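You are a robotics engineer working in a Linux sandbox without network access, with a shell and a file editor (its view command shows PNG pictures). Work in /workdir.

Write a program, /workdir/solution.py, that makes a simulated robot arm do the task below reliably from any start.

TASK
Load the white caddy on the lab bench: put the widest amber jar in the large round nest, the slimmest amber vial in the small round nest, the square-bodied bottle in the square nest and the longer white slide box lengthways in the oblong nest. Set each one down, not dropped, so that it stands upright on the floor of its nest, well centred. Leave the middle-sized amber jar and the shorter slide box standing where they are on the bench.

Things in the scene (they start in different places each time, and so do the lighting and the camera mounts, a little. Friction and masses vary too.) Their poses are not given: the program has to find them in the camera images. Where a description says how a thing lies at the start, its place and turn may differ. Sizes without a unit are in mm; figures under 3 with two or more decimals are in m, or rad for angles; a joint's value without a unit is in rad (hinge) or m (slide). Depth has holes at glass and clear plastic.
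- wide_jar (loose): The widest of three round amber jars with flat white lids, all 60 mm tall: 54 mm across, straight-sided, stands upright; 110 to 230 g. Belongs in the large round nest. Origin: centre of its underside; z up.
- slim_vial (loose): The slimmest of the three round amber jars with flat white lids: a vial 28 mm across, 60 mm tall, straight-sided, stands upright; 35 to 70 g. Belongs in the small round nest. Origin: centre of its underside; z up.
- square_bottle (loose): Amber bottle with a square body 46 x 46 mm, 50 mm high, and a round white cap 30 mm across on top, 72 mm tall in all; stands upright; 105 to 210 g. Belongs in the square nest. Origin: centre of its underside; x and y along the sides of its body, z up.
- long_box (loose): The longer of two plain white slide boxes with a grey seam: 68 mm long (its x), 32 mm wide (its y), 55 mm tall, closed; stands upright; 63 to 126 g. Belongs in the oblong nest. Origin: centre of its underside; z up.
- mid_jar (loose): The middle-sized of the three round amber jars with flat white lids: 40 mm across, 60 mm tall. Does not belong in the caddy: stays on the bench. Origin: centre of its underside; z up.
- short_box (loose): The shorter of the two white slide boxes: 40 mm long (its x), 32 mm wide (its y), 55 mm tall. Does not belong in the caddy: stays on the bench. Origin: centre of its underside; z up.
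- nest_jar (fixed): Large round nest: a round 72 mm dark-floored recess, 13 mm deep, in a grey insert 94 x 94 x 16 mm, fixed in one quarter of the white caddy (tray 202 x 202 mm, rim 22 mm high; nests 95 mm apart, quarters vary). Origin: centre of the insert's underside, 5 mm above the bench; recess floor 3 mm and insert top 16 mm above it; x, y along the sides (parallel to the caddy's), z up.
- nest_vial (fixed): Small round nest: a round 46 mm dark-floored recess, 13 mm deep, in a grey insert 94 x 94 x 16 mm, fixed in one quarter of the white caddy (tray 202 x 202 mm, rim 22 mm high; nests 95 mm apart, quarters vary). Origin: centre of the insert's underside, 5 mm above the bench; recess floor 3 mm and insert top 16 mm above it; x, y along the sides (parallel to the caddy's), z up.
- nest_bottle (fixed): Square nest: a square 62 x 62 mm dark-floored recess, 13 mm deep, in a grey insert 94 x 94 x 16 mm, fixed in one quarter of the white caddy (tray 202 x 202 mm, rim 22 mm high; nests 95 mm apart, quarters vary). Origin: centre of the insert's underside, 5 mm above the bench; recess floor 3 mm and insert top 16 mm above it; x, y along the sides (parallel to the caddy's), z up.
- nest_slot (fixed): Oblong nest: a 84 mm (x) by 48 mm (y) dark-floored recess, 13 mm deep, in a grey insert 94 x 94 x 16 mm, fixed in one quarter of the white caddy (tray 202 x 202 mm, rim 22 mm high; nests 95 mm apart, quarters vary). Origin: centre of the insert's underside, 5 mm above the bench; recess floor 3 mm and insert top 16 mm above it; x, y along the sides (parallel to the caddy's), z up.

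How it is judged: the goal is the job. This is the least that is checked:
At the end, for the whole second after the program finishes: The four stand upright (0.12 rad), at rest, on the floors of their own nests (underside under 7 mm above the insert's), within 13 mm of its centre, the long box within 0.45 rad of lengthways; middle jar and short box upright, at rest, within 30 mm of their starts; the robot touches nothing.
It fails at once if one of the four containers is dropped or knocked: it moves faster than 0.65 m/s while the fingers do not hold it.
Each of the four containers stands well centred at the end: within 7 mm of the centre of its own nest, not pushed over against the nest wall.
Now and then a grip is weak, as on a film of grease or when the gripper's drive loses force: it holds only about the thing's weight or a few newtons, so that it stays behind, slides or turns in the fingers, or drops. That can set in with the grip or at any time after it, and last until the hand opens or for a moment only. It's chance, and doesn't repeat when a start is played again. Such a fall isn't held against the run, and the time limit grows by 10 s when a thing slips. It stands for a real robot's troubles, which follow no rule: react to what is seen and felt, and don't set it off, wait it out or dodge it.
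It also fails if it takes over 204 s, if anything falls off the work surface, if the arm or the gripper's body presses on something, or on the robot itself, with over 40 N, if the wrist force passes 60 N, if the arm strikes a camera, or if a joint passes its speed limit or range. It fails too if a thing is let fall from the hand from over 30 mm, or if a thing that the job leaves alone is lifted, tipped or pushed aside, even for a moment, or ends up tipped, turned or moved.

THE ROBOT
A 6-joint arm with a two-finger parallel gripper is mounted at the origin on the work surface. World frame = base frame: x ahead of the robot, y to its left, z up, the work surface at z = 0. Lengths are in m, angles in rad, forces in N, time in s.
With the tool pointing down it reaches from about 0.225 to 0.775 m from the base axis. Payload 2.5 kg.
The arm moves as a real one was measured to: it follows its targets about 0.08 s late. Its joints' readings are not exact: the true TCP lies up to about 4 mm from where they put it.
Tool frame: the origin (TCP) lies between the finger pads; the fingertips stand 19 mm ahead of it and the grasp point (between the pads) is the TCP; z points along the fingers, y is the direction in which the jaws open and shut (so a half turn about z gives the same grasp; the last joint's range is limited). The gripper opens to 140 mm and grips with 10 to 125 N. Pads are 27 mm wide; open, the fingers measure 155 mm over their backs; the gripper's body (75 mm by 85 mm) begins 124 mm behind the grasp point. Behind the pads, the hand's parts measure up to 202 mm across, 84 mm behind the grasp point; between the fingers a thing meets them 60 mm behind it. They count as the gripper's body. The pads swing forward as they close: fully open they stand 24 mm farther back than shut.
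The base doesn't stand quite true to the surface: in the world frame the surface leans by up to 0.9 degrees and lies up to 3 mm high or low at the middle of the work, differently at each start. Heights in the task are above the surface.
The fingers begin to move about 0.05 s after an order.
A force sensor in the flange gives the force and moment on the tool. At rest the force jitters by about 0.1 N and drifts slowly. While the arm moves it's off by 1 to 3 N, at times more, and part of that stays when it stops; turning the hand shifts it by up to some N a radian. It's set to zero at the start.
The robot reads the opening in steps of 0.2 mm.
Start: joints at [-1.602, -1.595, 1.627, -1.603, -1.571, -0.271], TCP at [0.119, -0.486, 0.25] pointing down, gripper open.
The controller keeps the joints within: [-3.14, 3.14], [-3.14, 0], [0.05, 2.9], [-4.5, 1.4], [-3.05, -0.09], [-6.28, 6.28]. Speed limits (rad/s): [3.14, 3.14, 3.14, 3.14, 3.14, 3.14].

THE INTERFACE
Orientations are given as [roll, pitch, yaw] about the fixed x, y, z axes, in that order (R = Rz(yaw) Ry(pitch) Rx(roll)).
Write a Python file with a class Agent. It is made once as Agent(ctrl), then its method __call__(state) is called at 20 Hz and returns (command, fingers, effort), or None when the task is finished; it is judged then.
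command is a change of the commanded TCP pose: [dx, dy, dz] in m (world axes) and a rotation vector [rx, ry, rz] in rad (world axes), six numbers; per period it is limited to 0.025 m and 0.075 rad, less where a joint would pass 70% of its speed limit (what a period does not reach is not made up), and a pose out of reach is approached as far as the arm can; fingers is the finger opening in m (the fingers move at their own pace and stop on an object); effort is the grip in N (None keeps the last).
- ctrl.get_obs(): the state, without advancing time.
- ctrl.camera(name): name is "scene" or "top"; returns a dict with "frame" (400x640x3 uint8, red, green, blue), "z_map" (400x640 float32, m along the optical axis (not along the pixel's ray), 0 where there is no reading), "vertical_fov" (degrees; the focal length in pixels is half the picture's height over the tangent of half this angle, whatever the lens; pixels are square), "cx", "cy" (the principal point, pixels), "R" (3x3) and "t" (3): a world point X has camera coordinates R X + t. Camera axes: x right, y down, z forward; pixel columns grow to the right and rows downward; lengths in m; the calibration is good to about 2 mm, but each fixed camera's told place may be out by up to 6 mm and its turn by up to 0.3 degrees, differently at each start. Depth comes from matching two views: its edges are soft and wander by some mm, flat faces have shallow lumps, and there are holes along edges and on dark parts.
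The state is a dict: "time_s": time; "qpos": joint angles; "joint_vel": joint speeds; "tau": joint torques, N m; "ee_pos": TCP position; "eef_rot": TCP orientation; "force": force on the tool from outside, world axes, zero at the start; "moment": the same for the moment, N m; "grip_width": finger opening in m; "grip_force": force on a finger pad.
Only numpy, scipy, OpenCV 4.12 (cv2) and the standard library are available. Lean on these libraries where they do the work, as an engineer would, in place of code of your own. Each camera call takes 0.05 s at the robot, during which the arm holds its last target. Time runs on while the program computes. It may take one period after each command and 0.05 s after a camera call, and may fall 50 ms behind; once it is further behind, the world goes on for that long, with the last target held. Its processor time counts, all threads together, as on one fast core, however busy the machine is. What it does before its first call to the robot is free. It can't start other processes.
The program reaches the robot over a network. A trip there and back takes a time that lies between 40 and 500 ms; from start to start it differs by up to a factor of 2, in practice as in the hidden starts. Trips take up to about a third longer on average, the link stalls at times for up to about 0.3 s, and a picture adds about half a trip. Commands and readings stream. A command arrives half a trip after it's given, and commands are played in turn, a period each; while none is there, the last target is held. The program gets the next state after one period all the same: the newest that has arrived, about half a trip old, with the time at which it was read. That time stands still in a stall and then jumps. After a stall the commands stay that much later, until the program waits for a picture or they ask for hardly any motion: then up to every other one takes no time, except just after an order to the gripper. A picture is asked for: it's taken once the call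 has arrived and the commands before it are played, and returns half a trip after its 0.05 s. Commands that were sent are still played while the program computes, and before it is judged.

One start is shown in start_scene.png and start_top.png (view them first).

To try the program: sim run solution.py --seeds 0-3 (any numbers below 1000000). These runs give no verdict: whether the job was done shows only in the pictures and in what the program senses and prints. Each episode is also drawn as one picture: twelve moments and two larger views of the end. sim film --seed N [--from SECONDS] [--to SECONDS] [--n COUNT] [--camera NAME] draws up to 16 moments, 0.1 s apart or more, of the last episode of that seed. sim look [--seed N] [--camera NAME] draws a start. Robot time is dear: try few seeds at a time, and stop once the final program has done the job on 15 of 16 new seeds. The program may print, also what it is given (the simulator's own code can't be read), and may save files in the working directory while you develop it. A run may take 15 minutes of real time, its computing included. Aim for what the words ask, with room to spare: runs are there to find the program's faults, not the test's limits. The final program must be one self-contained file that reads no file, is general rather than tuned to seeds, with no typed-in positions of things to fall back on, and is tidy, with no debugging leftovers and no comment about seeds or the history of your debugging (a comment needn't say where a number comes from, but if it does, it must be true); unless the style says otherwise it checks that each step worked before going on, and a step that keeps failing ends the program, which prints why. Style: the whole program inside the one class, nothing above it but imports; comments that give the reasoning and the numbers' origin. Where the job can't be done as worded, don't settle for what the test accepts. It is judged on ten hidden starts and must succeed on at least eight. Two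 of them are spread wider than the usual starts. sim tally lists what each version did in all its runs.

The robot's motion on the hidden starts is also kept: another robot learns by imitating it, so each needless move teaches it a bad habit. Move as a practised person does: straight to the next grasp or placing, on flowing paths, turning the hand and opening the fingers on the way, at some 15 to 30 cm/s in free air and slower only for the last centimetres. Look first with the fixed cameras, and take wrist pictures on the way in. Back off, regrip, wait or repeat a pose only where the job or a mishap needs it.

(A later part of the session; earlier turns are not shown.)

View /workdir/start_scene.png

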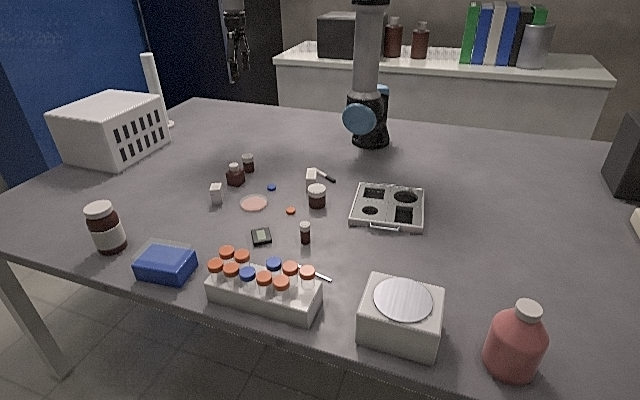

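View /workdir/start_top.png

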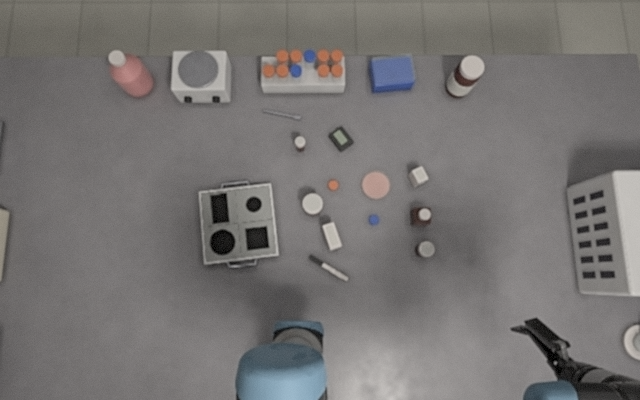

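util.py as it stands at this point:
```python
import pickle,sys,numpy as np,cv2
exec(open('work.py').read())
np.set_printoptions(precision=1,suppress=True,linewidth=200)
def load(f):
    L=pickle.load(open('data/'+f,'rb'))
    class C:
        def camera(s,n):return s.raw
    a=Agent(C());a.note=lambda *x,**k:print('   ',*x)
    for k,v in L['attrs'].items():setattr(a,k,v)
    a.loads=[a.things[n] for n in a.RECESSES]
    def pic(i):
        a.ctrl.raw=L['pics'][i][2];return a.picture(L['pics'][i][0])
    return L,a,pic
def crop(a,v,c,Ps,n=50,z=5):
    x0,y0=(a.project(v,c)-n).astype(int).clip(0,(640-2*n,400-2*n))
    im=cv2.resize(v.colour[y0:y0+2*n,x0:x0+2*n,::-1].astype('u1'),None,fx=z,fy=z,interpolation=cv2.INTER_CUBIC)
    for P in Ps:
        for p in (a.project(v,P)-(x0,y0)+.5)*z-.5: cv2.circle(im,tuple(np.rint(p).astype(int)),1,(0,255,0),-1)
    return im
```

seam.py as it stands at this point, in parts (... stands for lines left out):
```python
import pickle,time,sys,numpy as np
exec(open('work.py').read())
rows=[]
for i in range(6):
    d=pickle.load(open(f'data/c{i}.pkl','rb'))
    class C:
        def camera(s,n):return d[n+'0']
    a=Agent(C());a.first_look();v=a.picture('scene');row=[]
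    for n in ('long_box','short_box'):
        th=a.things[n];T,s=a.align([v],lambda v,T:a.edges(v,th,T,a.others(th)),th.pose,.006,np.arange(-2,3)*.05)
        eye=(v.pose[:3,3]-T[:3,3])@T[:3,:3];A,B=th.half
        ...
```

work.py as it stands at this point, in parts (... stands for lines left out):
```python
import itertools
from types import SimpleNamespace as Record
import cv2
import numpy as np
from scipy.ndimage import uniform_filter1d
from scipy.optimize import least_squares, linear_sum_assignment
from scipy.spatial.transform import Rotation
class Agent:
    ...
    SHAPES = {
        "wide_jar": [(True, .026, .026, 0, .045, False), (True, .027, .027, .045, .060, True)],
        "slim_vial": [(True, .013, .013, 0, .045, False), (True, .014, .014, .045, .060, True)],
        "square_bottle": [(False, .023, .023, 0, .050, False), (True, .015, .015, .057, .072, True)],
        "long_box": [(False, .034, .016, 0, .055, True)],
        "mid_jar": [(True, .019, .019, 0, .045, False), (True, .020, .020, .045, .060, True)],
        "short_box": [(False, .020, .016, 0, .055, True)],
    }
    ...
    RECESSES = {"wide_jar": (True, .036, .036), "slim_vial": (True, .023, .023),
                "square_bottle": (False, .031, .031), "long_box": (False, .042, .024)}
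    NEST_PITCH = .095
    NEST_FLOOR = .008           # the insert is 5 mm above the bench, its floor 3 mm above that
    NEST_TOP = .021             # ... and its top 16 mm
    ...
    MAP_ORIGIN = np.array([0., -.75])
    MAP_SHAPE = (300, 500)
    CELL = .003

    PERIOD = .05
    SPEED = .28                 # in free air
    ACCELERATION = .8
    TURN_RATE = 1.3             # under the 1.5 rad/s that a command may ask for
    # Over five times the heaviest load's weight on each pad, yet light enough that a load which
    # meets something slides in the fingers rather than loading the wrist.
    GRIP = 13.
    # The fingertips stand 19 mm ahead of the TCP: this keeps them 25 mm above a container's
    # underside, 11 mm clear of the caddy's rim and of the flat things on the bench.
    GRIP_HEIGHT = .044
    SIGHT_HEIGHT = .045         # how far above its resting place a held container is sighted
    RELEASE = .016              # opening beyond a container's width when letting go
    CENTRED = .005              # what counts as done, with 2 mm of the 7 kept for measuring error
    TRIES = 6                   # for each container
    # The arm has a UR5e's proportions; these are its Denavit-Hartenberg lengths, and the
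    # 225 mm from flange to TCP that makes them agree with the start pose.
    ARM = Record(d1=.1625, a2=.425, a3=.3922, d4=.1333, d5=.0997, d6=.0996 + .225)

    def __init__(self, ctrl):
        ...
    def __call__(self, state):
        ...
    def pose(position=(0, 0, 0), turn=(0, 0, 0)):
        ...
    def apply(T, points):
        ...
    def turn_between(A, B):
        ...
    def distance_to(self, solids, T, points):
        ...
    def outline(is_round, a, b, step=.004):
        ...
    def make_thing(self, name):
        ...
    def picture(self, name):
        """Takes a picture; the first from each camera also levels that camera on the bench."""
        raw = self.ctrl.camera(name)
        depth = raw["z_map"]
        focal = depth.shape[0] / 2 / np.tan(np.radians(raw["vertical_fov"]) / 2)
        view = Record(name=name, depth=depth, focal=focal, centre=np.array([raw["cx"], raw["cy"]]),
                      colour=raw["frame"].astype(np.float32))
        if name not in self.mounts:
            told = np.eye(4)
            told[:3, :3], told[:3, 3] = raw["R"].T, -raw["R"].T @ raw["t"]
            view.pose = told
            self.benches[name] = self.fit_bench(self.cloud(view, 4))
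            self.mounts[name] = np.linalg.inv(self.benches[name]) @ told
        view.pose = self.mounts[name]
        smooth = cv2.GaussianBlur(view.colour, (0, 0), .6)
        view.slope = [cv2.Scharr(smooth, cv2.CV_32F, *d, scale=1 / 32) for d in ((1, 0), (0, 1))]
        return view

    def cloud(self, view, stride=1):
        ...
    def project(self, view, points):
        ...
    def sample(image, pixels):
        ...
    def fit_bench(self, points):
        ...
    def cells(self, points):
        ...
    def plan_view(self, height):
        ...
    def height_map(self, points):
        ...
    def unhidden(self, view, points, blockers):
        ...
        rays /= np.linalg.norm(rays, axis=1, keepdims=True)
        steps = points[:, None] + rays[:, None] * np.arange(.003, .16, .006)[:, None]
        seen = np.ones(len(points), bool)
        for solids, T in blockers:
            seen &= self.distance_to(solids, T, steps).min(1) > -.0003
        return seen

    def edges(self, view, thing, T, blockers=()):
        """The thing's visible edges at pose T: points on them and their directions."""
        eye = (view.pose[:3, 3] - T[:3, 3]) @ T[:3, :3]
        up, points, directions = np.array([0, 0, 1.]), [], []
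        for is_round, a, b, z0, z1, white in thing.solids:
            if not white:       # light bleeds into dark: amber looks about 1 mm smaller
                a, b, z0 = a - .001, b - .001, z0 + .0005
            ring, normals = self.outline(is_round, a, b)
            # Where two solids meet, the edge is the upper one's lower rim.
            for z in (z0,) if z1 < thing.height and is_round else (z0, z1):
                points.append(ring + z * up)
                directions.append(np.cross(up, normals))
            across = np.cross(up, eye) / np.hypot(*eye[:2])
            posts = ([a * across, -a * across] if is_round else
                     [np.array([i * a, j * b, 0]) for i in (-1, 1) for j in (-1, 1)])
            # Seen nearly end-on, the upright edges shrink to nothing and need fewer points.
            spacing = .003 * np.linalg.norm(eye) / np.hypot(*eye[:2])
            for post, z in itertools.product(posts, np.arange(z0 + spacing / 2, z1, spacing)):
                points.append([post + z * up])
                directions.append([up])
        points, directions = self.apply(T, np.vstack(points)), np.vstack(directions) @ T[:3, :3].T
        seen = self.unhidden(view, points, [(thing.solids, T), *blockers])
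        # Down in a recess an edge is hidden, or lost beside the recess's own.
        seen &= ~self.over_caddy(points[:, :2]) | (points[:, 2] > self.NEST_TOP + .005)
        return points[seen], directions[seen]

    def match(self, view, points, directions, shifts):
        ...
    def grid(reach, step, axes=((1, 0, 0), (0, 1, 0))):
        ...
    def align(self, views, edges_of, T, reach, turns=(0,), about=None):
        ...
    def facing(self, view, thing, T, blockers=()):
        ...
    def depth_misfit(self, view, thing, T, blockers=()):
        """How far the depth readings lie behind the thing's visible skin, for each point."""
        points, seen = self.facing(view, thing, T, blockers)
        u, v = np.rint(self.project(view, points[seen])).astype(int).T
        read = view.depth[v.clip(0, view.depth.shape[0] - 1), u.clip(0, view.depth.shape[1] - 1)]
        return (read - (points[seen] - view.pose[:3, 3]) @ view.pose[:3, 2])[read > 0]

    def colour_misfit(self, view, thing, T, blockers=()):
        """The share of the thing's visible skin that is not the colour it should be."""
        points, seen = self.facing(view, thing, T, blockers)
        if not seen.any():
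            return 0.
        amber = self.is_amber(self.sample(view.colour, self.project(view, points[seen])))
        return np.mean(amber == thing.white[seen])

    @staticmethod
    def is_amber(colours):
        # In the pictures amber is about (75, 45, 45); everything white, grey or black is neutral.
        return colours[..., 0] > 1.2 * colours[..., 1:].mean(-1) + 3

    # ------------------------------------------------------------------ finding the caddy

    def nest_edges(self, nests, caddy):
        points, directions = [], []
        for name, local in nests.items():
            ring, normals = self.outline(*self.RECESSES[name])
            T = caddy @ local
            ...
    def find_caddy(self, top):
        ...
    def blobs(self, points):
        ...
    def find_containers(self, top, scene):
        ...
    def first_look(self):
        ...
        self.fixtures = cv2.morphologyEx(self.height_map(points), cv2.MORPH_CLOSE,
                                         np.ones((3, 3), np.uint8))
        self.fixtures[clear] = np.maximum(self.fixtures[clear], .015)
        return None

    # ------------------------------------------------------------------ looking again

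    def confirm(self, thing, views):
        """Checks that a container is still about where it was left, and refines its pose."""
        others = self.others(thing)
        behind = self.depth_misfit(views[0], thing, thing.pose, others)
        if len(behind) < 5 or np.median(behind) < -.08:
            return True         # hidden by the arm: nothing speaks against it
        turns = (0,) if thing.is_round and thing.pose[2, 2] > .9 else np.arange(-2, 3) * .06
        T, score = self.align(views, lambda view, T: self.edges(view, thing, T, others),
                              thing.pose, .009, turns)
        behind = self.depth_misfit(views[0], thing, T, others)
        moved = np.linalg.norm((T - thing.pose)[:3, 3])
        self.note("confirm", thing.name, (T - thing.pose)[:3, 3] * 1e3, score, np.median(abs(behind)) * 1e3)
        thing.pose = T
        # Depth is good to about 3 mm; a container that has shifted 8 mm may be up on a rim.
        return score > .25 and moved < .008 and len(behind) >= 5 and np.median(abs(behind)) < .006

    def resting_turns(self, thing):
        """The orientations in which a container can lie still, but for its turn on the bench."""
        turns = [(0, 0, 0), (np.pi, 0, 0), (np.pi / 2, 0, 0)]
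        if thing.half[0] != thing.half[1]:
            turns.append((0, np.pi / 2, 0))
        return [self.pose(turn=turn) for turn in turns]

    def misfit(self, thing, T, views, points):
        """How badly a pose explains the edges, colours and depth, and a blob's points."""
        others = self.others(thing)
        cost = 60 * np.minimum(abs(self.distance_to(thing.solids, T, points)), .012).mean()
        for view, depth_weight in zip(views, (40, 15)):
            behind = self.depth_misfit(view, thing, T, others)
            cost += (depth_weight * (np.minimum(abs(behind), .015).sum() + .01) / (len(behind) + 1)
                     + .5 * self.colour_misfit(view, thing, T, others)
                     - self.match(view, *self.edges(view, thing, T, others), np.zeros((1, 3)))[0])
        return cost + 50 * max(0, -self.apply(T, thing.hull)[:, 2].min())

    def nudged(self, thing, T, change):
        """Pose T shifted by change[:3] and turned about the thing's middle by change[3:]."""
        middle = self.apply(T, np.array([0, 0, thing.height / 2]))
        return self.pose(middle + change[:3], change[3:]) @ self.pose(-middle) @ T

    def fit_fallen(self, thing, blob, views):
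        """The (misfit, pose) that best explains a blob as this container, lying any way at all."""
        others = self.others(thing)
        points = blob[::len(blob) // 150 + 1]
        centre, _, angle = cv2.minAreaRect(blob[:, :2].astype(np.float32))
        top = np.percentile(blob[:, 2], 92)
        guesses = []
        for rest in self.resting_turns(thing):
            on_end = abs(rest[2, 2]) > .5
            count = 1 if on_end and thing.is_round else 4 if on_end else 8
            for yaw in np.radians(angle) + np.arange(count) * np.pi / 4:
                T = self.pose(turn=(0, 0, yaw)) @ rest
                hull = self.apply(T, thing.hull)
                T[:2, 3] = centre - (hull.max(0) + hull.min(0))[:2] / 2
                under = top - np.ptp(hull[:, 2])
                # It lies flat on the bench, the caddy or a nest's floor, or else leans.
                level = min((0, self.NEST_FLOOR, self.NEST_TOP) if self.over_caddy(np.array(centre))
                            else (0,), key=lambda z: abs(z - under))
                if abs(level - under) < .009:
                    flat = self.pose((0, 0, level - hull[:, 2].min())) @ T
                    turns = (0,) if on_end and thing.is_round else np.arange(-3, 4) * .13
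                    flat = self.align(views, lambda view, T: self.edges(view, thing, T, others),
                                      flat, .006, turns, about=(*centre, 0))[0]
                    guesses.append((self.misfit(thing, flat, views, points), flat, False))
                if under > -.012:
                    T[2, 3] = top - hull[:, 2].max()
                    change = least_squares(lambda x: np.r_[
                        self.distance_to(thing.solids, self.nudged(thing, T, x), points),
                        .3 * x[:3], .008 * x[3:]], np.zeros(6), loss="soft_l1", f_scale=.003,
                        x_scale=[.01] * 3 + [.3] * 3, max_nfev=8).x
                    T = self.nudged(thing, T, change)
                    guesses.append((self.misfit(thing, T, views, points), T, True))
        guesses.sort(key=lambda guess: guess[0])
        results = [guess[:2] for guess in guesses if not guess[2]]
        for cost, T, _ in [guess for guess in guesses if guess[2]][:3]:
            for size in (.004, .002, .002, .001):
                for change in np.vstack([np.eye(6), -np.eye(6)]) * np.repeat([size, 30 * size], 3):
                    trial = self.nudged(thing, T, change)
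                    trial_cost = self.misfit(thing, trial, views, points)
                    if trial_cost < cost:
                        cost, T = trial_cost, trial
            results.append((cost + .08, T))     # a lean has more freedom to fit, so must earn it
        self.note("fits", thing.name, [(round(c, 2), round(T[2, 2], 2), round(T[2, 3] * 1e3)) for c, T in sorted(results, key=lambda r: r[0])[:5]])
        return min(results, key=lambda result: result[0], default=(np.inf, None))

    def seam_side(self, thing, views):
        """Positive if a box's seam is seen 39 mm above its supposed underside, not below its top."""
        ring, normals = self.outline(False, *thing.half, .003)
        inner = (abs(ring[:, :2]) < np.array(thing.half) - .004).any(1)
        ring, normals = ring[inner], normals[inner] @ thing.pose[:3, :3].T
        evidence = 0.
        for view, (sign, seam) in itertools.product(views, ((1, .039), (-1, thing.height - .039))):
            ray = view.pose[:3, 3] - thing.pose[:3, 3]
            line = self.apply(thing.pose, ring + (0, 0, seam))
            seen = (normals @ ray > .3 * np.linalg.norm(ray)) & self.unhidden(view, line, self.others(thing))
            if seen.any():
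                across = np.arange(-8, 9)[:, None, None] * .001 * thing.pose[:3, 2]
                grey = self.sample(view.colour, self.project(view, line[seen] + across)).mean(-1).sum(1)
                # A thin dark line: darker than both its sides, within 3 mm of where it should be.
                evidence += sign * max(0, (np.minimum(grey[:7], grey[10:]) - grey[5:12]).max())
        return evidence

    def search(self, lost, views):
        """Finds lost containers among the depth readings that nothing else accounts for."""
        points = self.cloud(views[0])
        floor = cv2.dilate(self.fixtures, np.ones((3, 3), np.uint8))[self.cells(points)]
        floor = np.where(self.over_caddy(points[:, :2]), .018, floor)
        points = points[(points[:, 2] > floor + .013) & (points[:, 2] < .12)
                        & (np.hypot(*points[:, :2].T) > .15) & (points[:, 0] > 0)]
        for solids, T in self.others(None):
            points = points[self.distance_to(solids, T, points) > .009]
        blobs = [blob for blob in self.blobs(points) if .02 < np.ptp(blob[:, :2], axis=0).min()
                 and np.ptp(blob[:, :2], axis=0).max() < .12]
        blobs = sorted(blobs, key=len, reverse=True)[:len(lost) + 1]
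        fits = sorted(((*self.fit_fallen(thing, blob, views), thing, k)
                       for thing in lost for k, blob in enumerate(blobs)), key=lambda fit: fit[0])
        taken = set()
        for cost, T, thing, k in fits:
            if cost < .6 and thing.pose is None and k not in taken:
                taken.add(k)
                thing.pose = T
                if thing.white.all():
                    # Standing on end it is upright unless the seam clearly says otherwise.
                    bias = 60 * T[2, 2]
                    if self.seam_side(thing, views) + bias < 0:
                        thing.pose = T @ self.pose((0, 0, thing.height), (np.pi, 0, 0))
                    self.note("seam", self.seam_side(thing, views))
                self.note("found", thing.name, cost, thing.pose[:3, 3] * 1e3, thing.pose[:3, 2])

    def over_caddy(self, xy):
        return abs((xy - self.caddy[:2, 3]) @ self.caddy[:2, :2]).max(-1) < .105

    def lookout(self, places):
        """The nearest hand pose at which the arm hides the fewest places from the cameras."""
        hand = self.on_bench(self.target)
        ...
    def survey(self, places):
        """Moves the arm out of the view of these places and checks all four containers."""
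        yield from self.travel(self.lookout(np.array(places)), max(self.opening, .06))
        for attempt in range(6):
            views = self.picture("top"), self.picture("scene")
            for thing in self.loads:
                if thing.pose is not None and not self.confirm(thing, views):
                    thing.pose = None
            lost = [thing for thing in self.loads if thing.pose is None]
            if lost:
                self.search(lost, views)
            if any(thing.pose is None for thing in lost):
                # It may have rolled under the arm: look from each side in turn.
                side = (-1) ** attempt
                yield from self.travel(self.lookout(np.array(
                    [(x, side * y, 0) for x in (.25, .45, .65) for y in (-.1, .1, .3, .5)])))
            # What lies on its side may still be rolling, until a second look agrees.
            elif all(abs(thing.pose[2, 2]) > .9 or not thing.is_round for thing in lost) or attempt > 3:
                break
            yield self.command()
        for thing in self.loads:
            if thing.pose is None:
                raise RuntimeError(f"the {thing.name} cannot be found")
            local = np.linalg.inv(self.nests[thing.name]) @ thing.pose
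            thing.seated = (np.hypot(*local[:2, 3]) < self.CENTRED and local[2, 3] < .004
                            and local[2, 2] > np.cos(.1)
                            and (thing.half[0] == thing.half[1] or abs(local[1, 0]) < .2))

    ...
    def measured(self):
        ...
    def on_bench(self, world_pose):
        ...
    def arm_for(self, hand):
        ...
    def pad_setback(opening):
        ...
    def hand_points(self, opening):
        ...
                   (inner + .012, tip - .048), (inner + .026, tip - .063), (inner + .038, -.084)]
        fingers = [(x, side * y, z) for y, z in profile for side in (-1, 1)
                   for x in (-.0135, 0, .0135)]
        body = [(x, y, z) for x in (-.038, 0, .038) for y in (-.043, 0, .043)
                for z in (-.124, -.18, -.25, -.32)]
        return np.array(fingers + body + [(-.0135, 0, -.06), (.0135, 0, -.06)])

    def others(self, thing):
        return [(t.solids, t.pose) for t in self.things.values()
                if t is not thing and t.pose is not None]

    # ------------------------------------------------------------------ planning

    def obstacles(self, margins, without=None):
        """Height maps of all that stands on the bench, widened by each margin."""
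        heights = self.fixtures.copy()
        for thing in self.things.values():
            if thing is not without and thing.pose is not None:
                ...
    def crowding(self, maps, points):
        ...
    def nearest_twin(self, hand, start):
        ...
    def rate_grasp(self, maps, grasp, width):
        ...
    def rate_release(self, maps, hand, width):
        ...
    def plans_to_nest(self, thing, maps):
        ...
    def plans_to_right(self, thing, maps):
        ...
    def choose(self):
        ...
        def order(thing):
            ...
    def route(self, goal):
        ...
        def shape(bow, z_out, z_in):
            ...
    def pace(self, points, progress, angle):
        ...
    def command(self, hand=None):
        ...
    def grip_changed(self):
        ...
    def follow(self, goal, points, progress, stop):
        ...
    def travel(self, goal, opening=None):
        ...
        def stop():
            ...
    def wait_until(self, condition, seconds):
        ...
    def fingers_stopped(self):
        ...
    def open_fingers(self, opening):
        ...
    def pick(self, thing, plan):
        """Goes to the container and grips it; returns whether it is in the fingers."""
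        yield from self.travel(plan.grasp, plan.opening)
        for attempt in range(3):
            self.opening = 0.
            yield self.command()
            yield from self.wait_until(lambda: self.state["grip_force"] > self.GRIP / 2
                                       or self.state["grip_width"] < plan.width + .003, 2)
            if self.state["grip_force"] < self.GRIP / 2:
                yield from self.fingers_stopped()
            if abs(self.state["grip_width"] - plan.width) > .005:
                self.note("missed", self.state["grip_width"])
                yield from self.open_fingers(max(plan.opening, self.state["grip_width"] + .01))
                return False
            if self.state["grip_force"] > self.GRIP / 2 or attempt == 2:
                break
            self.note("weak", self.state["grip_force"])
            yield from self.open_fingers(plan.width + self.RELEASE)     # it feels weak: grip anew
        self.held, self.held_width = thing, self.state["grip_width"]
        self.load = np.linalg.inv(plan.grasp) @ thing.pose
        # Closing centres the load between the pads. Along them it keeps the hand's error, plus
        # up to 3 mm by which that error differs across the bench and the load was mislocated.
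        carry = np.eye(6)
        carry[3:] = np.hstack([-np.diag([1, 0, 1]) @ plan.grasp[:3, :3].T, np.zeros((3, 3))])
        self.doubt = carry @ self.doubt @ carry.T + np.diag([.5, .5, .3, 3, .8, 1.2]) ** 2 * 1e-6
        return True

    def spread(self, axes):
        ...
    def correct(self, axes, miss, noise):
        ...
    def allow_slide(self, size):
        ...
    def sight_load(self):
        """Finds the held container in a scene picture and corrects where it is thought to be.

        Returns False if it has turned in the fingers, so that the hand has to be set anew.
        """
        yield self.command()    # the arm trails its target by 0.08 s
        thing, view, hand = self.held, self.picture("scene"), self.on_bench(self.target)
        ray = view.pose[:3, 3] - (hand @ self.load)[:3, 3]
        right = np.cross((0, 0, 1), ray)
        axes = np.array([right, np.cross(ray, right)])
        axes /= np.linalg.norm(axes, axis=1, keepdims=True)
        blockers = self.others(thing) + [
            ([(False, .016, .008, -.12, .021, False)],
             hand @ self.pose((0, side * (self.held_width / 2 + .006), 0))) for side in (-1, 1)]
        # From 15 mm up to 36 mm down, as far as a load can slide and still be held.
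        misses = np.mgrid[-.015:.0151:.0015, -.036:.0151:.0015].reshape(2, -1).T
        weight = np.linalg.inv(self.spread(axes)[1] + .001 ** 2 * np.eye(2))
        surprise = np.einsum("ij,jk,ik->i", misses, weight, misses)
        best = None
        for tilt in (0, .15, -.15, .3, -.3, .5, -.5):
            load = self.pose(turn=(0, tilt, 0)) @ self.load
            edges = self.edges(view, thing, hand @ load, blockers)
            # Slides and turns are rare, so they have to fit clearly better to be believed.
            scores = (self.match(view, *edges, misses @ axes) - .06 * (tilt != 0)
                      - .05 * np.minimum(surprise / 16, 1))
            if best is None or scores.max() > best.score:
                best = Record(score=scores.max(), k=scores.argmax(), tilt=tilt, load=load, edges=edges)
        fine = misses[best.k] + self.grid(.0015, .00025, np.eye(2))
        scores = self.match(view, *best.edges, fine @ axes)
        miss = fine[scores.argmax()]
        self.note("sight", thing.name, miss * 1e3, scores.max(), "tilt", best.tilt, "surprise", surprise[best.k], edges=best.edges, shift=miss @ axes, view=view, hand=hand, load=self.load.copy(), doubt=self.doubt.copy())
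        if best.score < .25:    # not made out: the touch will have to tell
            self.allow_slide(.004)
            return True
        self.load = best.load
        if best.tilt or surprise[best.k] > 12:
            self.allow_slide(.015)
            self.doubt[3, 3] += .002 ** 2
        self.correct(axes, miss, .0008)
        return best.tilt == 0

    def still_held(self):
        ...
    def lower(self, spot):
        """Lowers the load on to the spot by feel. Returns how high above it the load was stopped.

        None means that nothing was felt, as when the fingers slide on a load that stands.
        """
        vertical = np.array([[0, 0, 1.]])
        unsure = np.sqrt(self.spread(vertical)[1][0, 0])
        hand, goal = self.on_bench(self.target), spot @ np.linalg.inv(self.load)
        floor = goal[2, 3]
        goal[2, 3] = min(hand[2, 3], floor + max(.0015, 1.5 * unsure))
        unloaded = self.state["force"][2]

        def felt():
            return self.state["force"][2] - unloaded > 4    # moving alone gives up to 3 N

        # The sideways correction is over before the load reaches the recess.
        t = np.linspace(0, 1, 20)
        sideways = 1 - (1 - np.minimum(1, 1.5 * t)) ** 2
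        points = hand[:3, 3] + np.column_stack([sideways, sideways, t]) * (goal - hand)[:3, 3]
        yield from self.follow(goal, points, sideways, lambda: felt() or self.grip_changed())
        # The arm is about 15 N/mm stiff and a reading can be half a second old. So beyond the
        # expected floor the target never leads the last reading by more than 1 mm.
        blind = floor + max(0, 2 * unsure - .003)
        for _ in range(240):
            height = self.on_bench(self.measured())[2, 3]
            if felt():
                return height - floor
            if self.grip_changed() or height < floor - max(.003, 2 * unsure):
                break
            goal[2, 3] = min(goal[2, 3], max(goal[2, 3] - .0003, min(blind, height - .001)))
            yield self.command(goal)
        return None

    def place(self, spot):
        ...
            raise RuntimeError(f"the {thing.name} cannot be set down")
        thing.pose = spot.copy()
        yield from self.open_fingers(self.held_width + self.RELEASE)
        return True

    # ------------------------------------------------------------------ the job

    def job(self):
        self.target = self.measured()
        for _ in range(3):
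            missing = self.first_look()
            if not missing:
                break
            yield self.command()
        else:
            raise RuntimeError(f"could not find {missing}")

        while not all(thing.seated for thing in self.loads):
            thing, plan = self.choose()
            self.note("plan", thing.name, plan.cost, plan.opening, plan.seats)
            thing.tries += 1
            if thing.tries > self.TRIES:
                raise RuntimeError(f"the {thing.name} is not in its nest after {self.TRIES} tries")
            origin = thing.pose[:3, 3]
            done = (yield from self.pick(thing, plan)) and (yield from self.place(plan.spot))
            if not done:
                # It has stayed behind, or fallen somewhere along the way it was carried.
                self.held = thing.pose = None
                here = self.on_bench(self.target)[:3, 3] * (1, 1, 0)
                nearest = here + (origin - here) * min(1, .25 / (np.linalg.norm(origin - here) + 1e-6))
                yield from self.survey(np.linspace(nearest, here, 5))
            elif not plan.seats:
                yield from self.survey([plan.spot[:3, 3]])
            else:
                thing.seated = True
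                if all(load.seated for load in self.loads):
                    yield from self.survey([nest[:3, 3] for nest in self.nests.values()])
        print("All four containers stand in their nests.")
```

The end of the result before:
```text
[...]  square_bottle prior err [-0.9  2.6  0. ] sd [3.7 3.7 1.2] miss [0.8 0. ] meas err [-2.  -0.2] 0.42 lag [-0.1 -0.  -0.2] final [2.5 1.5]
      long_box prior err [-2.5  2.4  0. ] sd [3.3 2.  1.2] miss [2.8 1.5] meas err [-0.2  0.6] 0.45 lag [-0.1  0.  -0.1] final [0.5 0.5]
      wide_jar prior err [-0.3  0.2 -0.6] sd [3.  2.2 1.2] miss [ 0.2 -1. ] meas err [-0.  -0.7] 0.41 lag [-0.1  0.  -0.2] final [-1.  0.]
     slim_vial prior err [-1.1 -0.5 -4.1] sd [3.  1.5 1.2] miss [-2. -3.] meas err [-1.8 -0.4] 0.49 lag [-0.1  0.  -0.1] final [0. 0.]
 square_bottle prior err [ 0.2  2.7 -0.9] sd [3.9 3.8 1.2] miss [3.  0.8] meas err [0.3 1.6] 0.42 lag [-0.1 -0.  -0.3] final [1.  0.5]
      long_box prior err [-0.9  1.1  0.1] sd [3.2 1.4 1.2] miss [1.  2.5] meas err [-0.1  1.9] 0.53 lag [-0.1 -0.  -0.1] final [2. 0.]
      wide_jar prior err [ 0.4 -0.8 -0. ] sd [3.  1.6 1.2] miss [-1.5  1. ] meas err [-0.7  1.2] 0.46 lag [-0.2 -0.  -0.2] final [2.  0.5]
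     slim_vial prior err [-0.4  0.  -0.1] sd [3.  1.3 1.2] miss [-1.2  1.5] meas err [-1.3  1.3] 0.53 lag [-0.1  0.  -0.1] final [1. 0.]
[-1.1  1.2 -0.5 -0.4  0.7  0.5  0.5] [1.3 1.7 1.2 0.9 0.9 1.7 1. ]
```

```bash
cd /workdir; sed -i 's/a, b, z0 = a - .001, b - .001, z0 + .0005/a, b, z0 = a - .0013, b - .0013, z0 + .0013/' work.py
python3 t5.py log_18488899.pkl log_18460566.pkl log_18513193.pkl log_18458655.pkl | cut -c1-16,60-200
cat > t6.py <<'E'
from util import *
import copy
# confirm statistics per view on the first pictures, and on wrong hypotheses
for i in range(6):
    d=pickle.load(open(f'data/c{i}.pkl','rb'))
    class C:
        k='0'
        def camera(s,n):return d[n+s.k]
    a=Agent(C());a.first_look();a.ctrl.k='1';V=a.picture('top'),a.picture('scene')
    for th in a.loads:
        o=a.others(th);out=[]
        for v in V:
            T,s=a.align([v],lambda v,T:a.edges(v,th,T,o),th.pose,.009)
            b=a.depth_misfit(v,th,T,o)
            out.append('%s s%.2f n%d d %.1f/%.1f c%.2f'%((T-th.pose)[:2,3]*1e3,s,len(b),np.median(b)*1e3,np.median(abs(b))*1e3,a.colour_misfit(v,th,T,o)))
        print(th.name,out)
E
OPENBLAS_NUM_THREADS=1 python3 t6.py
```

```text
 square_bottle ps [3.  0.8] meas err [0.2 1.1] 0.38 lag [-0.1 -0.  -0.1] final [3.  3.5]
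     slim_vial pmiss [3.3 3.5] meas err [1.2 1. ] 0.59 lag [-0.1 -0.  -0.1] final [1.5 1. ]
      long_box pmiss [3. 2.] meas err [-0.9 -0.1] 0.55 lag [-0.1 -0.  -0.1] final [1.  1.5]
      wide_jar pmiss [ 1.5 -2. ] meas err [-1.4 -0.7] 0.47 lag [-0.1 -0.  -0.2] final [-4.  -0.5]
 square_bottle pmiss [-1.5  3.8] meas err [0.2 1.7] 0.41 lag [-0.1 -0.  -0.1] final [0. 0.]
     slim_vial pmiss [0.8 0.8] meas err [-0.   0.2] 0.61 lag [-0.  -0.  -0.1] final [-0.5  0.5]
      long_box pmiss [ 1.2 -1.2] meas err [ 1.3 -0.2] 0.64 lag [-0.1  0.  -0.1] final [-1. -1.]
 square_bottle pmiss [ 1.2 -0.2] meas err [-1.5 -0.5] 0.42 lag [-0.1 -0.  -0.2] final [2.5 1.5]
      long_box pmiss [2.8 1.5] meas err [-0.2  0.6] 0.45 lag [-0.1  0.  -0.1] final [0.5 0.5]
      wide_jar pmiss [ 0.2 -1.5] meas err [-0.  -1.2] 0.40 lag [-0.1  0.  -0.2] final [-1.  0.]
     slim_vial pmiss [-2.  -3.3] meas err [-1.8 -0.6] 0.51 lag [-0.1  0.  -0.1] final [0. 0.]
 square_bottle pmiss [3.  0.5] meas err [0.3 1.3] 0.43 lag [-0.1 -0.  -0.3] final [1.  0.5]
      long_box pmiss [1.  2.5] meas err [-0.1  1.9] 0.53 lag [-0.1 -0.  -0.1] final [2. 0.]
      wide_jar pmiss [-2.8  0.5] meas err [-1.9  0.7] 0.45 lag [-0.2 -0.  -0.2] final [2.  0.5]
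     slim_vial pmiss [-1.8  0.5] meas err [-1.8  0.3] 0.53 lag [-0.1  0.  -0.1] final [1. 0.]
[-1.1  1.2 -0.5 .7 1. ]
wide_jar ['[0. 0.] s0.57 n24 d 0.9/2.3 c0.00', '[ 1.5 -2. ] s0.52 n68 d 4.9/5.0 c0.01']
slim_vial ['[0. 0.] s0.58 n12 d 3.4/3.4 c0.00', '[ 0.  -1.5] s0.54 n26 d 7.3/7.3 c0.00']
square_bottle ['[0. 0.] s0.46 n26 d 1.9/3.4 c0.23', '[4. 0.] s0.50 n67 d 4.6/4.9 c0.09']
long_box ['[0. 0.] s0.45 n26 d 4.7/4.7 c0.00', '[ 1.5 -1.5] s0.47 n49 d 5.8/6.5 c0.00']
wide_jar ['[-0.5  0. ] s0.56 n23 d -0.5/2.3 c0.00', '[1. 1.] s0.51 n66 d 3.3/3.6 c0.52']
slim_vial ['[0. 0.] s0.55 n12 d 5.4/5.4 c0.00', '[ 0.5 -0.5] s0.61 n31 d 5.9/5.9 c0.39']
square_bottle ['[0. 0.] s0.48 n24 d 5.5/5.5 c0.21', '[1.5 2. ] s0.49 n52 d 4.5/7.1 c0.42']
long_box ['[ 0.  -0.5] s0.44 n26 d 0.9/2.4 c0.00', '[0.5 5. ] s0.41 n69 d 7.5/9.1 c0.00']
wide_jar ['[0. 0.] s0.59 n24 d 1.3/3.4 c0.00', '[0. 1.] s0.60 n64 d 6.7/7.2 c0.03']
slim_vial ['[0. 0.] s0.58 n12 d 4.4/4.4 c0.00', '[-0.5  1. ] s0.58 n28 d 8.1/8.1 c0.00']
square_bottle ['[0. 0.] s0.44 n24 d 3.5/3.8 c0.16', '[1.5 1. ] s0.41 n38 d 6.4/6.4 c0.12']
long_box ['[0. 0.] s0.39 n26 d 3.4/3.4 c0.00', '[0.5 4.5] s0.36 n54 d 5.7/5.7 c0.00']
wide_jar ['[0.5 0.5] s0.53 n23 d 0.8/2.7 c0.00', '[5.  4.5] s0.50 n71 d 4.9/5.1 c0.04']
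slim_vial ['[0. 0.] s0.49 n12 d 5.3/5.3 c0.00', '[0.  1.5] s0.52 n30 d 5.1/5.1 c0.00']
square_bottle ['[0. 0.] s0.45 n25 d 4.0/5.0 c0.31', '[2. 3.] s0.45 n104 d 5.7/6.0 c0.19']
long_box ['[0. 0.] s0.42 n23 d 0.4/2.0 c0.00', '[-2.5  4. ] s0.44 n50 d 1.6/2.6 c0.00']
wide_jar ['[0. 0.] s0.58 n23 d 3.6/3.6 c0.00', '[3.  1.5] s0.49 n48 d 1.1/3.9 c0.12']
slim_vial ['[0.  0.5] s0.57 n12 d 5.1/5.1 c0.00', '[2.5 2. ] s0.56 n28 d 6.0/6.0 c0.00']
square_bottle ['[0. 0.] s0.49 n24 d 2.6/4.4 c0.19', '[8.5 2.5] s0.47 n64 d 8.0/9.3 c0.09']
long_box ['[0. 0.] s0.46 n26 d 0.4/3.0 c0.00', '[-2.5  1.5] s0.47 n79 d 1.5/2.3 c0.00']
wide_jar ['[0. 0.] s0.52 n24 d 0.7/1.9 c0.00', '[5.5 0. ] s0.37 n65 d 7.1/7.6 c0.53']
slim_vial ['[0. 0.] s0.55 n11 d 1.8/4.3 c0.00', '[3.5 1.5] s0.51 n27 d 3.2/3.2 c0.42']
square_bottle ['[0. 0.] s0.42 n25 d 0.1/2.7 c0.20', '[ 4.5 -1. ] s0.45 n85 d 1.7/3.8 c0.73']
long_box ['[0. 0.] s0.42 n23 d 3.3/3.3 c0.00', '[1.5 0.5] s0.36 n45 d 7.4/7.4 c0.00']
```

```bash
cd /workdir; cat > t7.py <<'E'
from util import *
for i in range(6):
    d=pickle.load(open(f'data/c{i}.pkl','rb'))
    class C:
        def camera(s,n):return d[n+'0']
    a=Agent(C());a.first_look()
    for v in a.picture('top'),a.picture('scene'):
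        A=[];W=[];g=np.median(v.colour[::8,::8].reshape(-1,3),0)
        for th in a.things.values():
            p,s=a.facing(v,th,th.pose,a.others(th));c=a.sample(v.colour,a.project(v,p[s]))
            A.append(c[~th.white[s]]);W.append(c[th.white[s]])
        A=np.vstack(A);W=np.vstack(W)
        f=lambda c:np.percentile(100*(c[:,0]/g[0])/((c[:,1]/g[1]+c[:,2]/g[2])/2),(10,30,50,90,97))
        print(v.name,g,np.median(A,0),np.median(W,0),f(A),f(W))
E
OPENBLAS_NUM_THREADS=1 python3 t7.py
```

```text
top [114. 112. 109.] [82.7 66.8 63.5] [168.4 164.8 160.4] [103.3 113.  121.3 133.1 137.7] [ 99.9 100.3 100.5 101.2 101.5]
scene [121. 114. 112.] [78.  52.6 47.5] [197.3 188.3 183. ] [118.8 139.3 147.9 162.4 170. ] [ 98.3  98.9  99.2 100.4 101.2]
top [122. 121. 118.] [70.1 57.6 54.1] [174.2 170.4 165.7] [109.8 115.1 124.3 130.4 134.4] [100.7 101.1 101.3 102.  102.2]
scene [105. 104. 104.] [63.  52.6 50.7] [169.8 165.9 163.1] [111.  115.8 119.1 128.5 132.2] [101.3 101.9 102.4 103.5 104.7]
top [120. 117. 115.] [66.8 53.8 50.1] [190.7 187.9 179.6] [104.4 116.7 124.8 134.2 135. ] [ 99.5  99.8 100.1 100.6 100.8]
scene [119. 112. 113.] [51.  33.5 31.5] [130.4 123.6 117.5] [128.8 141.6 147.2 164.2 193.3] [ 98.9  99.5 100.1 101.8 103.5]
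top [115. 115. 115.] [82.2 74.1 69.5] [162.8 160.3 154.4] [104.7 111.5 117.4 141.9 144.2] [102.7 103.1 103.3 103.8 104.3]
scene [133. 128. 126.] [77.7 54.6 50.1] [185.9 179.4 171.3] [117.5 133.8 146.  160.1 168.9] [100.3 100.9 101.3 102.6 104.4]
top [111. 109. 107.] [70.4 55.3 51.9] [167.1 164.5 160.5] [100.2 110.2 124.1 133.9 134.8] [ 99.1  99.5  99.8 101.6 102. ]
scene [109. 105. 107.] [70.9 48.  45.3] [180.3 170.8 168.2] [109.1 135.3 144.9 167.9 208.8] [101.4 102.  102.5 104.6 105.6]
top [116. 116. 114.] [68.8 55.8 52.4] [157.1 153.6 149. ] [104.7 121.9 126.  134.5 136. ] [102.1 102.7 102.9 103.9 104.1]
scene [103.  98.  98.] [60.3 51.5 49.8] [165.1 158.8 155.6] [106.1 112.7 114.5 120.2 124.8] [ 98.6  99.4 100.  101.  101.5]
```

```bash
cd /workdir; python3 - <<'E'
s=open('work.py').read()
def rep(a,b):
    global s
    assert a in s,a
    s=s.replace(a,b)
def between(a,b,new):
    global s
    i=s.index(a);j=s.index(b,i);s=s[:i]+new+s[j:]
between('        amber = self.is_amber(','    # ------------------------------------------------------------------ finding the caddy','''        # Against the bench's tint, amber measures 10 to 70 % redder and white at most 6 %.
        colours = self.sample(view.colour, self.project(view, points[seen])) / view.tint
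        amber = colours[:, 0] > 1.08 * colours[:, 1:].mean(1)
        return np.mean(amber == thing.white[seen])

''')
rep('''        smooth = cv2.GaussianBlur(view.colour''','''        view.tint = np.median(view.colour[::8, ::8], axis=(0, 1))       # mostly bench
        smooth = cv2.GaussianBlur(view.colour''')
rep('''        return (read - (points[seen] - view.pose[:3, 3]) @ view.pose[:3, 2])[read > 0]''','''        # Soft edges make things this small read about 4 mm too far away.
        return (read - .004 - (points[seen] - view.pose[:3, 3]) @ view.pose[:3, 2])[read > 0]''')
rep('''    def edges(self, view, thing, T, blockers=()):''','''    def edges(self, view, thing, T, blockers=(), white_only=False):''')
rep('''            if not white:       # light bleeds into dark: amber looks about 1 mm smaller
''','''            if white_only and not white:
                continue
            if not white:       # light bleeds into dark: amber measures about 1.3 mm smaller
''')
between('    def confirm(','    def resting_turns(','''    def confirm(self, thing, views):
        """Whether a container is still about where it was left, refining its pose; None if hidden."""
        others = self.others(thing)
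        for view in views:      # the first camera that is not looking at the arm instead
            behind = self.depth_misfit(view, thing, thing.pose, others)
            if len(behind) >= 5 and np.percentile(behind, 25) > -.06:
                break
        else:
            return None
        upright = thing.pose[2, 2] > .99
        # In a nest, amber cannot be told from the dark floor: go by the white parts alone.
        white_only = upright and self.over_caddy(thing.pose[:2, 3])
        no_turn = upright and (thing.is_round or white_only and thing.solids[-1][0])
        T, score = self.align([view], lambda view, T: self.edges(view, thing, T, others, white_only),
                              thing.pose, .009, (0,) if no_turn else np.arange(-2, 3) * .06)
        behind = abs(self.depth_misfit(view, thing, T, others))
        moved = np.linalg.norm((T - thing.pose)[:3, 3])
        self.note("confirm", view.name, thing.name, (T - thing.pose)[:3, 3] * 1e3, score, np.percentile(behind, 70) * 1e3, self.colour_misfit(view, thing, T, others))
        thing.pose = T
        # Depth is good to about 4 mm; a container that has shifted 8 mm may be up on a rim.
        return bool(score > .28 and moved < .008 and np.mean(behind < .009) > .65
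                    and self.colour_misfit(view, thing, T, others) < .4)

''')
between('    def misfit(','    def nudged(','''    def misfit(self, thing, T, views, points):
        """How badly a pose explains the edges, colours and depth, and a blob's points."""
        others = self.others(thing, near=T)
        cost = 60 * np.minimum(abs(self.distance_to(thing.solids, T, points)), .012).mean()
        # Away from the caddy the scene camera may disagree with the top one by a few mm.
        for view, depth_weight, slack in zip(views, (40, 15), (0, .004)):
            behind = self.depth_misfit(view, thing, T, others)
            edges = self.edges(view, thing, T, others)
            cost += (depth_weight * (np.minimum(abs(behind), .015).sum() + .01) / (len(behind) + 1)
                     + .5 * self.colour_misfit(view, thing, T, others)
                     - self.match(view, *edges, self.grid(slack, .002)).max())
        return cost + 50 * max(0, -self.apply(T, thing.hull)[:, 2].min())

''')
between('    def others(','    # ------------------------------------------------------------------ planning','''    def others(self, thing, near=None):
        """The other containers as (solids, pose); given a pose, only those that could hide it."""
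        return [(t.solids, t.pose) for t in self.things.values()
                if t is not thing and t.pose is not None
                and (near is None or np.linalg.norm((t.pose - near)[:2, 3]) < .2)]

''')
between('    def fit_fallen(','    def seam_side(','''    def guesses(self, thing, blob):
        """Resting poses that fill a blob's plan and reach its top."""
        centre, _, angle = cv2.minAreaRect(blob[:, :2].astype(np.float32))
        for rest in self.resting_turns(thing):
            on_end = abs(rest[2, 2]) > .5
            for k in range(1 if on_end and thing.is_round else 4 if on_end else 8):
                T = self.pose(turn=(0, 0, np.radians(angle) + k * np.pi / 4)) @ rest
                hull = self.apply(T, thing.hull)
                T[:2, 3] = centre - (hull.max(0) + hull.min(0))[:2] / 2
                T[2, 3] = np.percentile(blob[:, 2], 92) - hull[:, 2].max()
                yield T

    def fit_flat(self, thing, T, views, points):
        """A guess set flat on the bench, the caddy or a nest's floor: (misfit, pose)."""
        middle, under = self.middle(thing, T), self.apply(T, thing.hull)[:, 2].min()
        levels = (self.NEST_FLOOR, self.NEST_TOP) if self.over_caddy(middle[:2]) else (0,)
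        level = min(levels, key=lambda z: abs(z - under))
        if abs(level - under) > .009:
            return np.inf, T
        others = self.others(thing, near=T)
        turns = (0,) if abs(T[2, 2]) > .5 and thing.is_round else np.arange(-3, 4) * .13
        T = self.align(views[:1], lambda view, T: self.edges(view, thing, T, others),
                       self.pose((0, 0, level - under)) @ T, .006, turns, about=middle)[0]
        return self.misfit(thing, T, views, points), T

    def fit_leaning(self, thing, T, views, points):
        """A guess shifted and turned freely on to the blob's points: (misfit, pose)."""
        def residuals(change):      # the last terms hold what the points leave open
            return np.r_[self.distance_to(thing.solids, self.nudged(thing, T, change), points),
                         .3 * change[:3], .008 * change[3:]]

        fitted = self.nudged(thing, T, least_squares(
            residuals, np.zeros(6), loss="soft_l1", f_scale=.003, x_scale=[.01] * 3 + [.3] * 3,
            max_nfev=8).x)
        return self.misfit(thing, fitted, views, points), fitted

    def fit_fallen(self, thing, blob, views):
        """The (misfit, pose) that best explains a blob as this container, lying any way at all."""
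        points, guesses = blob[::len(blob) // 150 + 1], list(self.guesses(thing, blob))
        fits = [self.fit_flat(thing, T, views, points) for T in guesses]
        if min(cost for cost, _ in fits) > self.GOOD_FIT:
            leaning = [self.fit_leaning(thing, T, views, points) for T in guesses]
            for cost, T in sorted(leaning, key=lambda fit: fit[0])[:2]:
                for size, direction in itertools.product((.004, .002, .002, .001),
                                                         np.vstack([np.eye(6), -np.eye(6)])):
                    trial = self.nudged(thing, T, direction * np.repeat([size, 30 * size], 3))
                    trial_cost = self.misfit(thing, trial, views, points)
                    if trial_cost < cost:
                        cost, T = trial_cost, trial
                fits.append((cost + .1, T))     # a lean has more freedom to fit, so must earn it
        self.note("fits", thing.name, [("%.2f" % c, "%.2f" % T[2, 2], round(T[2, 3] * 1e3)) for c, T in sorted(fits, key=lambda r: r[0])[:5]])
        return min(fits, key=lambda fit: fit[0])

''')
between('    def nudged(','    def guesses(','''    def middle(self, thing, T):
        return self.apply(T, np.array([0, 0, thing.height / 2]))

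    def nudged(self, thing, T, change):
        """Pose T shifted by change[:3] and turned about the thing's middle by change[3:]."""
        middle = self.middle(thing, T)
        return self.pose(middle + change[:3], change[3:]) @ self.pose(-middle) @ T

''')
between('        blobs = sorted(blobs, key=len','    def over_caddy(','''        blobs.sort(key=len, reverse=True)
        fits = []
        for thing in lost:
            for k, blob in enumerate(blobs[:len(lost) + 1]):
                fits.append((*self.fit_fallen(thing, blob, views), thing, k))
                if fits[-1][0] < self.GOOD_FIT and len(lost) == 1:
                    break
        taken = set()
        for cost, T, thing, k in sorted(fits, key=lambda fit: fit[0]):
            if cost < self.POOR_FIT and thing.pose is None and k not in taken:
                taken.add(k)
                thing.pose = T
                # A box on end is taken to be upright unless its seam clearly says otherwise.
                if thing.white.all() and self.seam_side(thing, views) + 60 * T[2, 2] < 0:
                    thing.pose = T @ self.pose((0, 0, thing.height), (np.pi, 0, 0))
                if thing.white.all(): self.note("seam", self.seam_side(thing, views))
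                if thing.pose[2, 2] > .99:
                    self.confirm(thing, views)
                self.note("found", thing.name, cost, thing.pose[:3, 3] * 1e3, thing.pose[:3, 2], pose=thing.pose.copy(), pic=len(getattr(self, "L", {}).get("pics", [])))

''')
rep("thing.pose is not None and not self.confirm(thing, views):","thing.pose is not None and self.confirm(thing, views) is False:")
rep('''    TRIES =''','''    GOOD_FIT, POOR_FIT = .0, .8
    TRIES =''')
rep("GRIP = 13.","GRIP = 11.");rep("Over five times","Nearly five times")
rep("CENTRED = .005              # what counts as done, with 2 mm of the 7 kept for measuring error","CENTRED = .0055             # what counts as done: 1.5 mm of the 7 is kept for measuring error")
rep("[.5, .5, .3, 3, .8, 1.2]","[.5, .5, .3, 2.3, 1.2, 1.4]");rep("up to 3 mm by which","some 2 mm by which")
rep("self.correct(axes, miss, .0008)","self.correct(axes, miss, .001)        # a third of a pixel")
rep('''            return self.state["force"][2] - unloaded > 4    # moving alone gives up to 3 N''','''            # Moving alone gives up to 3 N; creeping gives about 1 N.
            moving = np.abs(self.state["joint_vel"]).max() > .03
            return self.state["force"][2] - unloaded > (4 if moving else 2.2)''')
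rep("max(.0015, 1.5 * unsure)","max(.002, 1.5 * unsure)")
between('            origin = thing.pose[:3, 3]\n','            elif not plan.seats:','''            done = (yield from self.pick(thing, plan)) and (yield from self.place(plan.spot))
            if not done:
                yield from self.recover(thing)
''')
rep('''    def job(self):
''','''    def recover(self, thing):
        """Finds a container that the fingers have missed or lost."""
        self.held = None
        origin, here = thing.pose[:3, 3], self.on_bench(self.measured())[:3, 3] * (1, 1, 0)
        carried = np.hypot(*(here - origin)[:2])
        if carried < .06:       # lost in the lift: most likely it has simply stayed behind
            if self.confirm(thing, (self.picture("top"), self.picture("scene"))):
                return
        thing.pose = None
        behind = here + (origin - here) * min(1, .15 / (carried + 1e-6))
        yield from self.survey(np.linspace(behind, here, 4))

    def job(self):
''')
open('work.py','w').write(s)
E
cat > inject.txt <<'E'

Dev = Agent
class Agent(Dev):
    # Development only: lets each load topple once, from just above the bench or the caddy.
    def place(s, spot):
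        th = s.held
        if th.tries > 1: return (yield from super().place(spot))
        rng = np.random.default_rng(int(abs(spot[0, 3]) * 1e6) % 1000)
        hand = s.on_bench(s.target)
        tilt = TILT[th.name]
        g = hand @ s.pose(turn=(0, tilt * (1 if (hand[:2, 0] @ hand[:2, 3]) * rng.choice([-1, 1]) > 0 else -1), 0))
        base = 0
        if th.name in ONCADDY:
            g[:2, 3] = spot[:2, 3] + rng.normal(0, .012, 2); base = .022
        g[2, 3] += base + .008 - min(s.apply(g @ s.load, th.hull)[:, 2].min(), s.apply(g, s.hand_points(s.held_width))[:, 2].min())
        yield from s.travel(s.pose((0, 0, .03)) @ g)
        yield from s.travel(g)
        yield from s.open_fingers(s.held_width + .05)
        for _ in range(10): yield s.command()
        th.pose = g @ s.load
        yield from s.travel(s.pose((0, 0, .1)) @ g)
        return False
E
(cat work.py wrap.txt inject.txt; echo "TILT=dict(wide_jar=.95,slim_vial=.7,square_bottle=.9,long_box=1.05);ONCADDY=()") > dev.py; sim run dev.py --seeds 6
```

```text
seed 6: stopped at 112.87 s: the program stopped with an error, or used up its computing time (112.87 s, 1.9 s of it while the program computed)
  peaks (forces smoothed over 0.04 s; joint_speed as a share of its limit): {'wrist_N': 28.07, 'joint_speed': 0.7}
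  printed:
    Traceback (most recent call last):
      File "/workdir/dev.py", line 1272, in __call__
        pickle.dump(s.L, open('/workdir/data/' + name, 'wb')); print(name)
        ~~~~~~~~~~~^^^^^^^^^^^^^^^^^^^^^^^^^^^^^^^^^^^^^^^^^^
    OSError: [Errno 27] File too large
    0.00 plan slim_vial 0.690 0.060 True
    7.45 confirm scene slim_vial [-6.5  4.5  0. ] 0.447 87.676 0.458
    9.79 confirm top wide_jar [-0.5  0.5  0. ] 0.459 3.923 0.000
    9.79 confirm top square_bottle [0. 0. 0.] 0.401 6.059 0.080
    9.79 confirm top long_box [0.5 0.  0. ] 0.332 6.674 0.000
    9.79 fits slim_vial [('-0.38', '0.00', 14), ('0.15', '0.00', 14), ('0.22', '0.00', 14), ('0.42', '0.00', 14), ('0.58', '0.00', 14)]
    9.79 found slim_vial -0.383 [ 523.39 -353.9    14.  ] [-1.    0.04  0.  ]
    11.24 confirm top wide_jar [ 0.  -0.5  0. ] 0.459 3.795 0.000
    11.24 confirm top slim_vial [ 0.  -0.5  0. ] 0.374 4.458 0.000
    11.24 confirm top square_bottle [0.5 0.5 0. ] 0.402 7.714 0.120
    11.24 confirm top long_box [0. 0. 0.] 0.328 5.413 0.000
    11.24 plan slim_vial 2.199 0.060 False
    16.53 sight slim_vial [-6.25  0.  ] 0.486 tilt 0 surprise 1.350
    19.33 touch 1.032
    19.35 off [1.15 0.87] [-0.88  3.62  7.35]
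    21.47 confirm top wide_jar [0. 0. 0.] 0.466 4.736 0.000
    21.47 confirm top slim_vial [-2.5  5.5  0. ] 0.500 6.742 0.000
    21.47 confirm top square_bottle [ 0. -2.  0.] 0.409 6.692 0.080
    21.47 confirm top long_box [-0.5  0.   0. ] 0.329 7.084 0.000
    21.47 plan slim_vial 0.587 0.060 True
    27.27 sight slim_vial [4.   1.25] 0.552 tilt 0 surprise 1.982
    28.86 touch 1.648
    28.89 off [1.39 0.18] [-1.39  1.46  7.95]
    29.29 plan square_bottle 0.294 0.078 True
    36.08 confirm top square_bottle [-9.5  5.5  0. ] 0.157 46.299 0.647
    38.71 confirm top wide_jar [0.  0.5 0. ] 0.470 4.671 0.000
    38.71 confirm top slim_vial [-1.5  0.5  0. ] 0.587 4.549 0.000
    38.71 confirm top long_box [0.5 0.5 0. ] 0.341 5.135 0.000
    38.71 fits square_bottle [('-0.33', '0.00', 23), ('-0.07', '0.00', 23), ('-0.02', '0.00', 23), ('0.22', '0.00', 23), ('0.26', '0.00', 23)]
    38.71 found square_bottle -0.328 [ 628.95 -278.93   23.  ] [-0.96  0.28  0.  ]
    38.71 plan square_bottle 0.855 0.078 False
    44.11 sight square_bottle [2.5  2.25] 0.456 tilt 0 surprise 0.573
    45.69 touch 1.479
    45.74 off [1.09 0.71] [0.15 1.49 6.97]
    47.92 confirm top wide_jar [0. 0. 0.] 0.469 3.796 0.000
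    47.92 confirm top slim_vial [0. 0. 0.] 0.588 5.716 0.000
    47.92 confirm top square_bottle [-2.5  2.   0. ] 0.408 4.608 0.083
    47.92 confirm top long_box [ 0.  -0.5  0. ] 0.338 7.232 0.000
    47.92 plan square_bottle 0.228 0.078 True
    54.17 sight square_bottle [2.25 0.5 ] 0.416 tilt 0 surprise 0.546
    55.93 touch 0.684
    55.98 off [ 0.55 -0.01] [-0.07  0.61  7.07]
    56.45 plan long_box 1.660 0.064 True
    63.02 confirm top long_box [-10.5  10.5   0. ] 0.241 72.198 0.000
    65.71 confirm top wide_jar [ 0.5 -0.5  0. ] 0.519 3.216 0.000
    65.71 confirm scene slim_vial [-1.5 -0.5  0. ] 0.523 5.710 0.194
    65.71 confirm top square_bottle [-1.   1.5  0. ] 0.606 6.278 0.120
    65.71 fits long_box [('-0.36', '0.00', 34), ('-0.36', '0.00', 34), ('-0.12', '0.00', 34), ('-0.09', '0.00', 34), ('0.12', '0.00', 34)]
    65.71 seam 137.31226
    65.71 found long_box -0.364 [585.89   2.21  34.  ] [-0.13  0.99  0.  ]
    65.71 plan wide_jar 0.760 0.086 True
    73.25 confirm top wide_jar [ 3. -3.  0.] 0.279 48.450 0.889
    75.78 confirm top slim_vial [1.5 0.5 0. ] 0.588 5.342 0.000
    75.78 confirm top square_bottle [0. 0. 0.] 0.615 5.469 0.120
    75.78 confirm top long_box [0.  0.5 0. ] 0.312 5.427 0.000
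    75.78 fits wide_jar [('-0.24', '0.00', 27), ('0.09', '0.00', 27), ('0.25', '0.00', 27), ('0.26', '0.00', 27), ('0.50', '0.00', 27)]
    75.78 found wide_jar -0.239 [ 507.4  -151.33   27.  ] [ 0.98 -0.22  0.  ]
    77.03 confirm top wide_jar [-0.5  1.   0. ] 0.343 5.487 0.000
    77.03 confirm top slim_vial [0. 0. 0.] 0.589 6.479 0.000
    77.03 confirm top square_bottle [0. 0. 0.] 0.615 4.314 0.120
    77.03 confirm top long_box [-0.5  0.   0. ] 0.309 5.886 0.000
    77.03 plan wide_jar 0.293 0.086 False
    82.09 sight wide_jar [-2.5  4.5] 0.569 tilt 0 surprise 4.243
    83.88 touch 0.781
    83.93 off [0.63 0.26] [1.29 1.67 6.13]
    86.03 confirm top wide_jar [-2.   2.5  0. ] 0.461 3.163 0.000
    86.03 confirm top slim_vial [0. 0. 0.] 0.587 4.742 0.000
    86.03 confirm top square_bottle [0. 0. 0.] 0.615 5.927 0.120
    86.03 confirm top long_box [ 1.  -0.5  0. ] 0.312 3.003 0.000
    86.03 plan wide_jar 0.157 0.086 True
    90.79 sight wide_jar [1.   0.75] 0.422 tilt 0 surprise 0.582
    92.38 touch 0.785
    92.43 off [0.61 0.06] [1.31 1.44 6.14]
    92.83 plan long_box 1.113 0.064 False
    97.85 sight long_box [-8.5 -1.5] 0.463 tilt 0 surprise 8.562
    99.55 touch 0.854
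    99.60 off [0.5  0.34] [0.86 2.61 7.85]
    101.70 confirm top wide_jar [-2.   1.5  0. ] 0.564 5.143 0.000
    101.70 confirm top slim_vial [0. 0. 0.] 0.587 3.546 0.000
    101.70 confirm top square_bottle [0. 0. 0.] 0.613 4.750 0.120
    101.70 confirm top long_box [1.5 2.  0. ] 0.357 3.564 0.000
    101.70 plan long_box 0.959 0.064 True
    107.56 sight long_box [ 4.5 -0.5] 0.541 tilt 0 surprise 6.151
    109.17 touch 0.626
    109.22 off [0.54 0.01] [0.77 1.43 7.83]
    111.21 confirm top wide_jar [ 0.  -0.5  0. ] 0.580 5.125 0.000
    111.21 confirm top slim_vial [0. 0. 0.] 0.588 2.789 0.000
    111.21 confirm top square_bottle [ 0.  -0.5  0. ] 0.593 6.844 0.120
    111.21 confirm top long_box [-2.5  0.5  0. ] 0.457 6.813 0.000
    All four containers stand in their nests.
    111.21 END
    FINAL wide_jar [-2.   1.5] t0.00 s0.58 | slim_vial [-1.5  0.5] t0.00 s0.59 | square_bottle [-2.5  0. ] t0.17 s0.43 | long_box [-2.   0.5] t-0.02 s0.45
seed 6 drawn, picture: /workdir/pics/film_13_6.png
1 run
```

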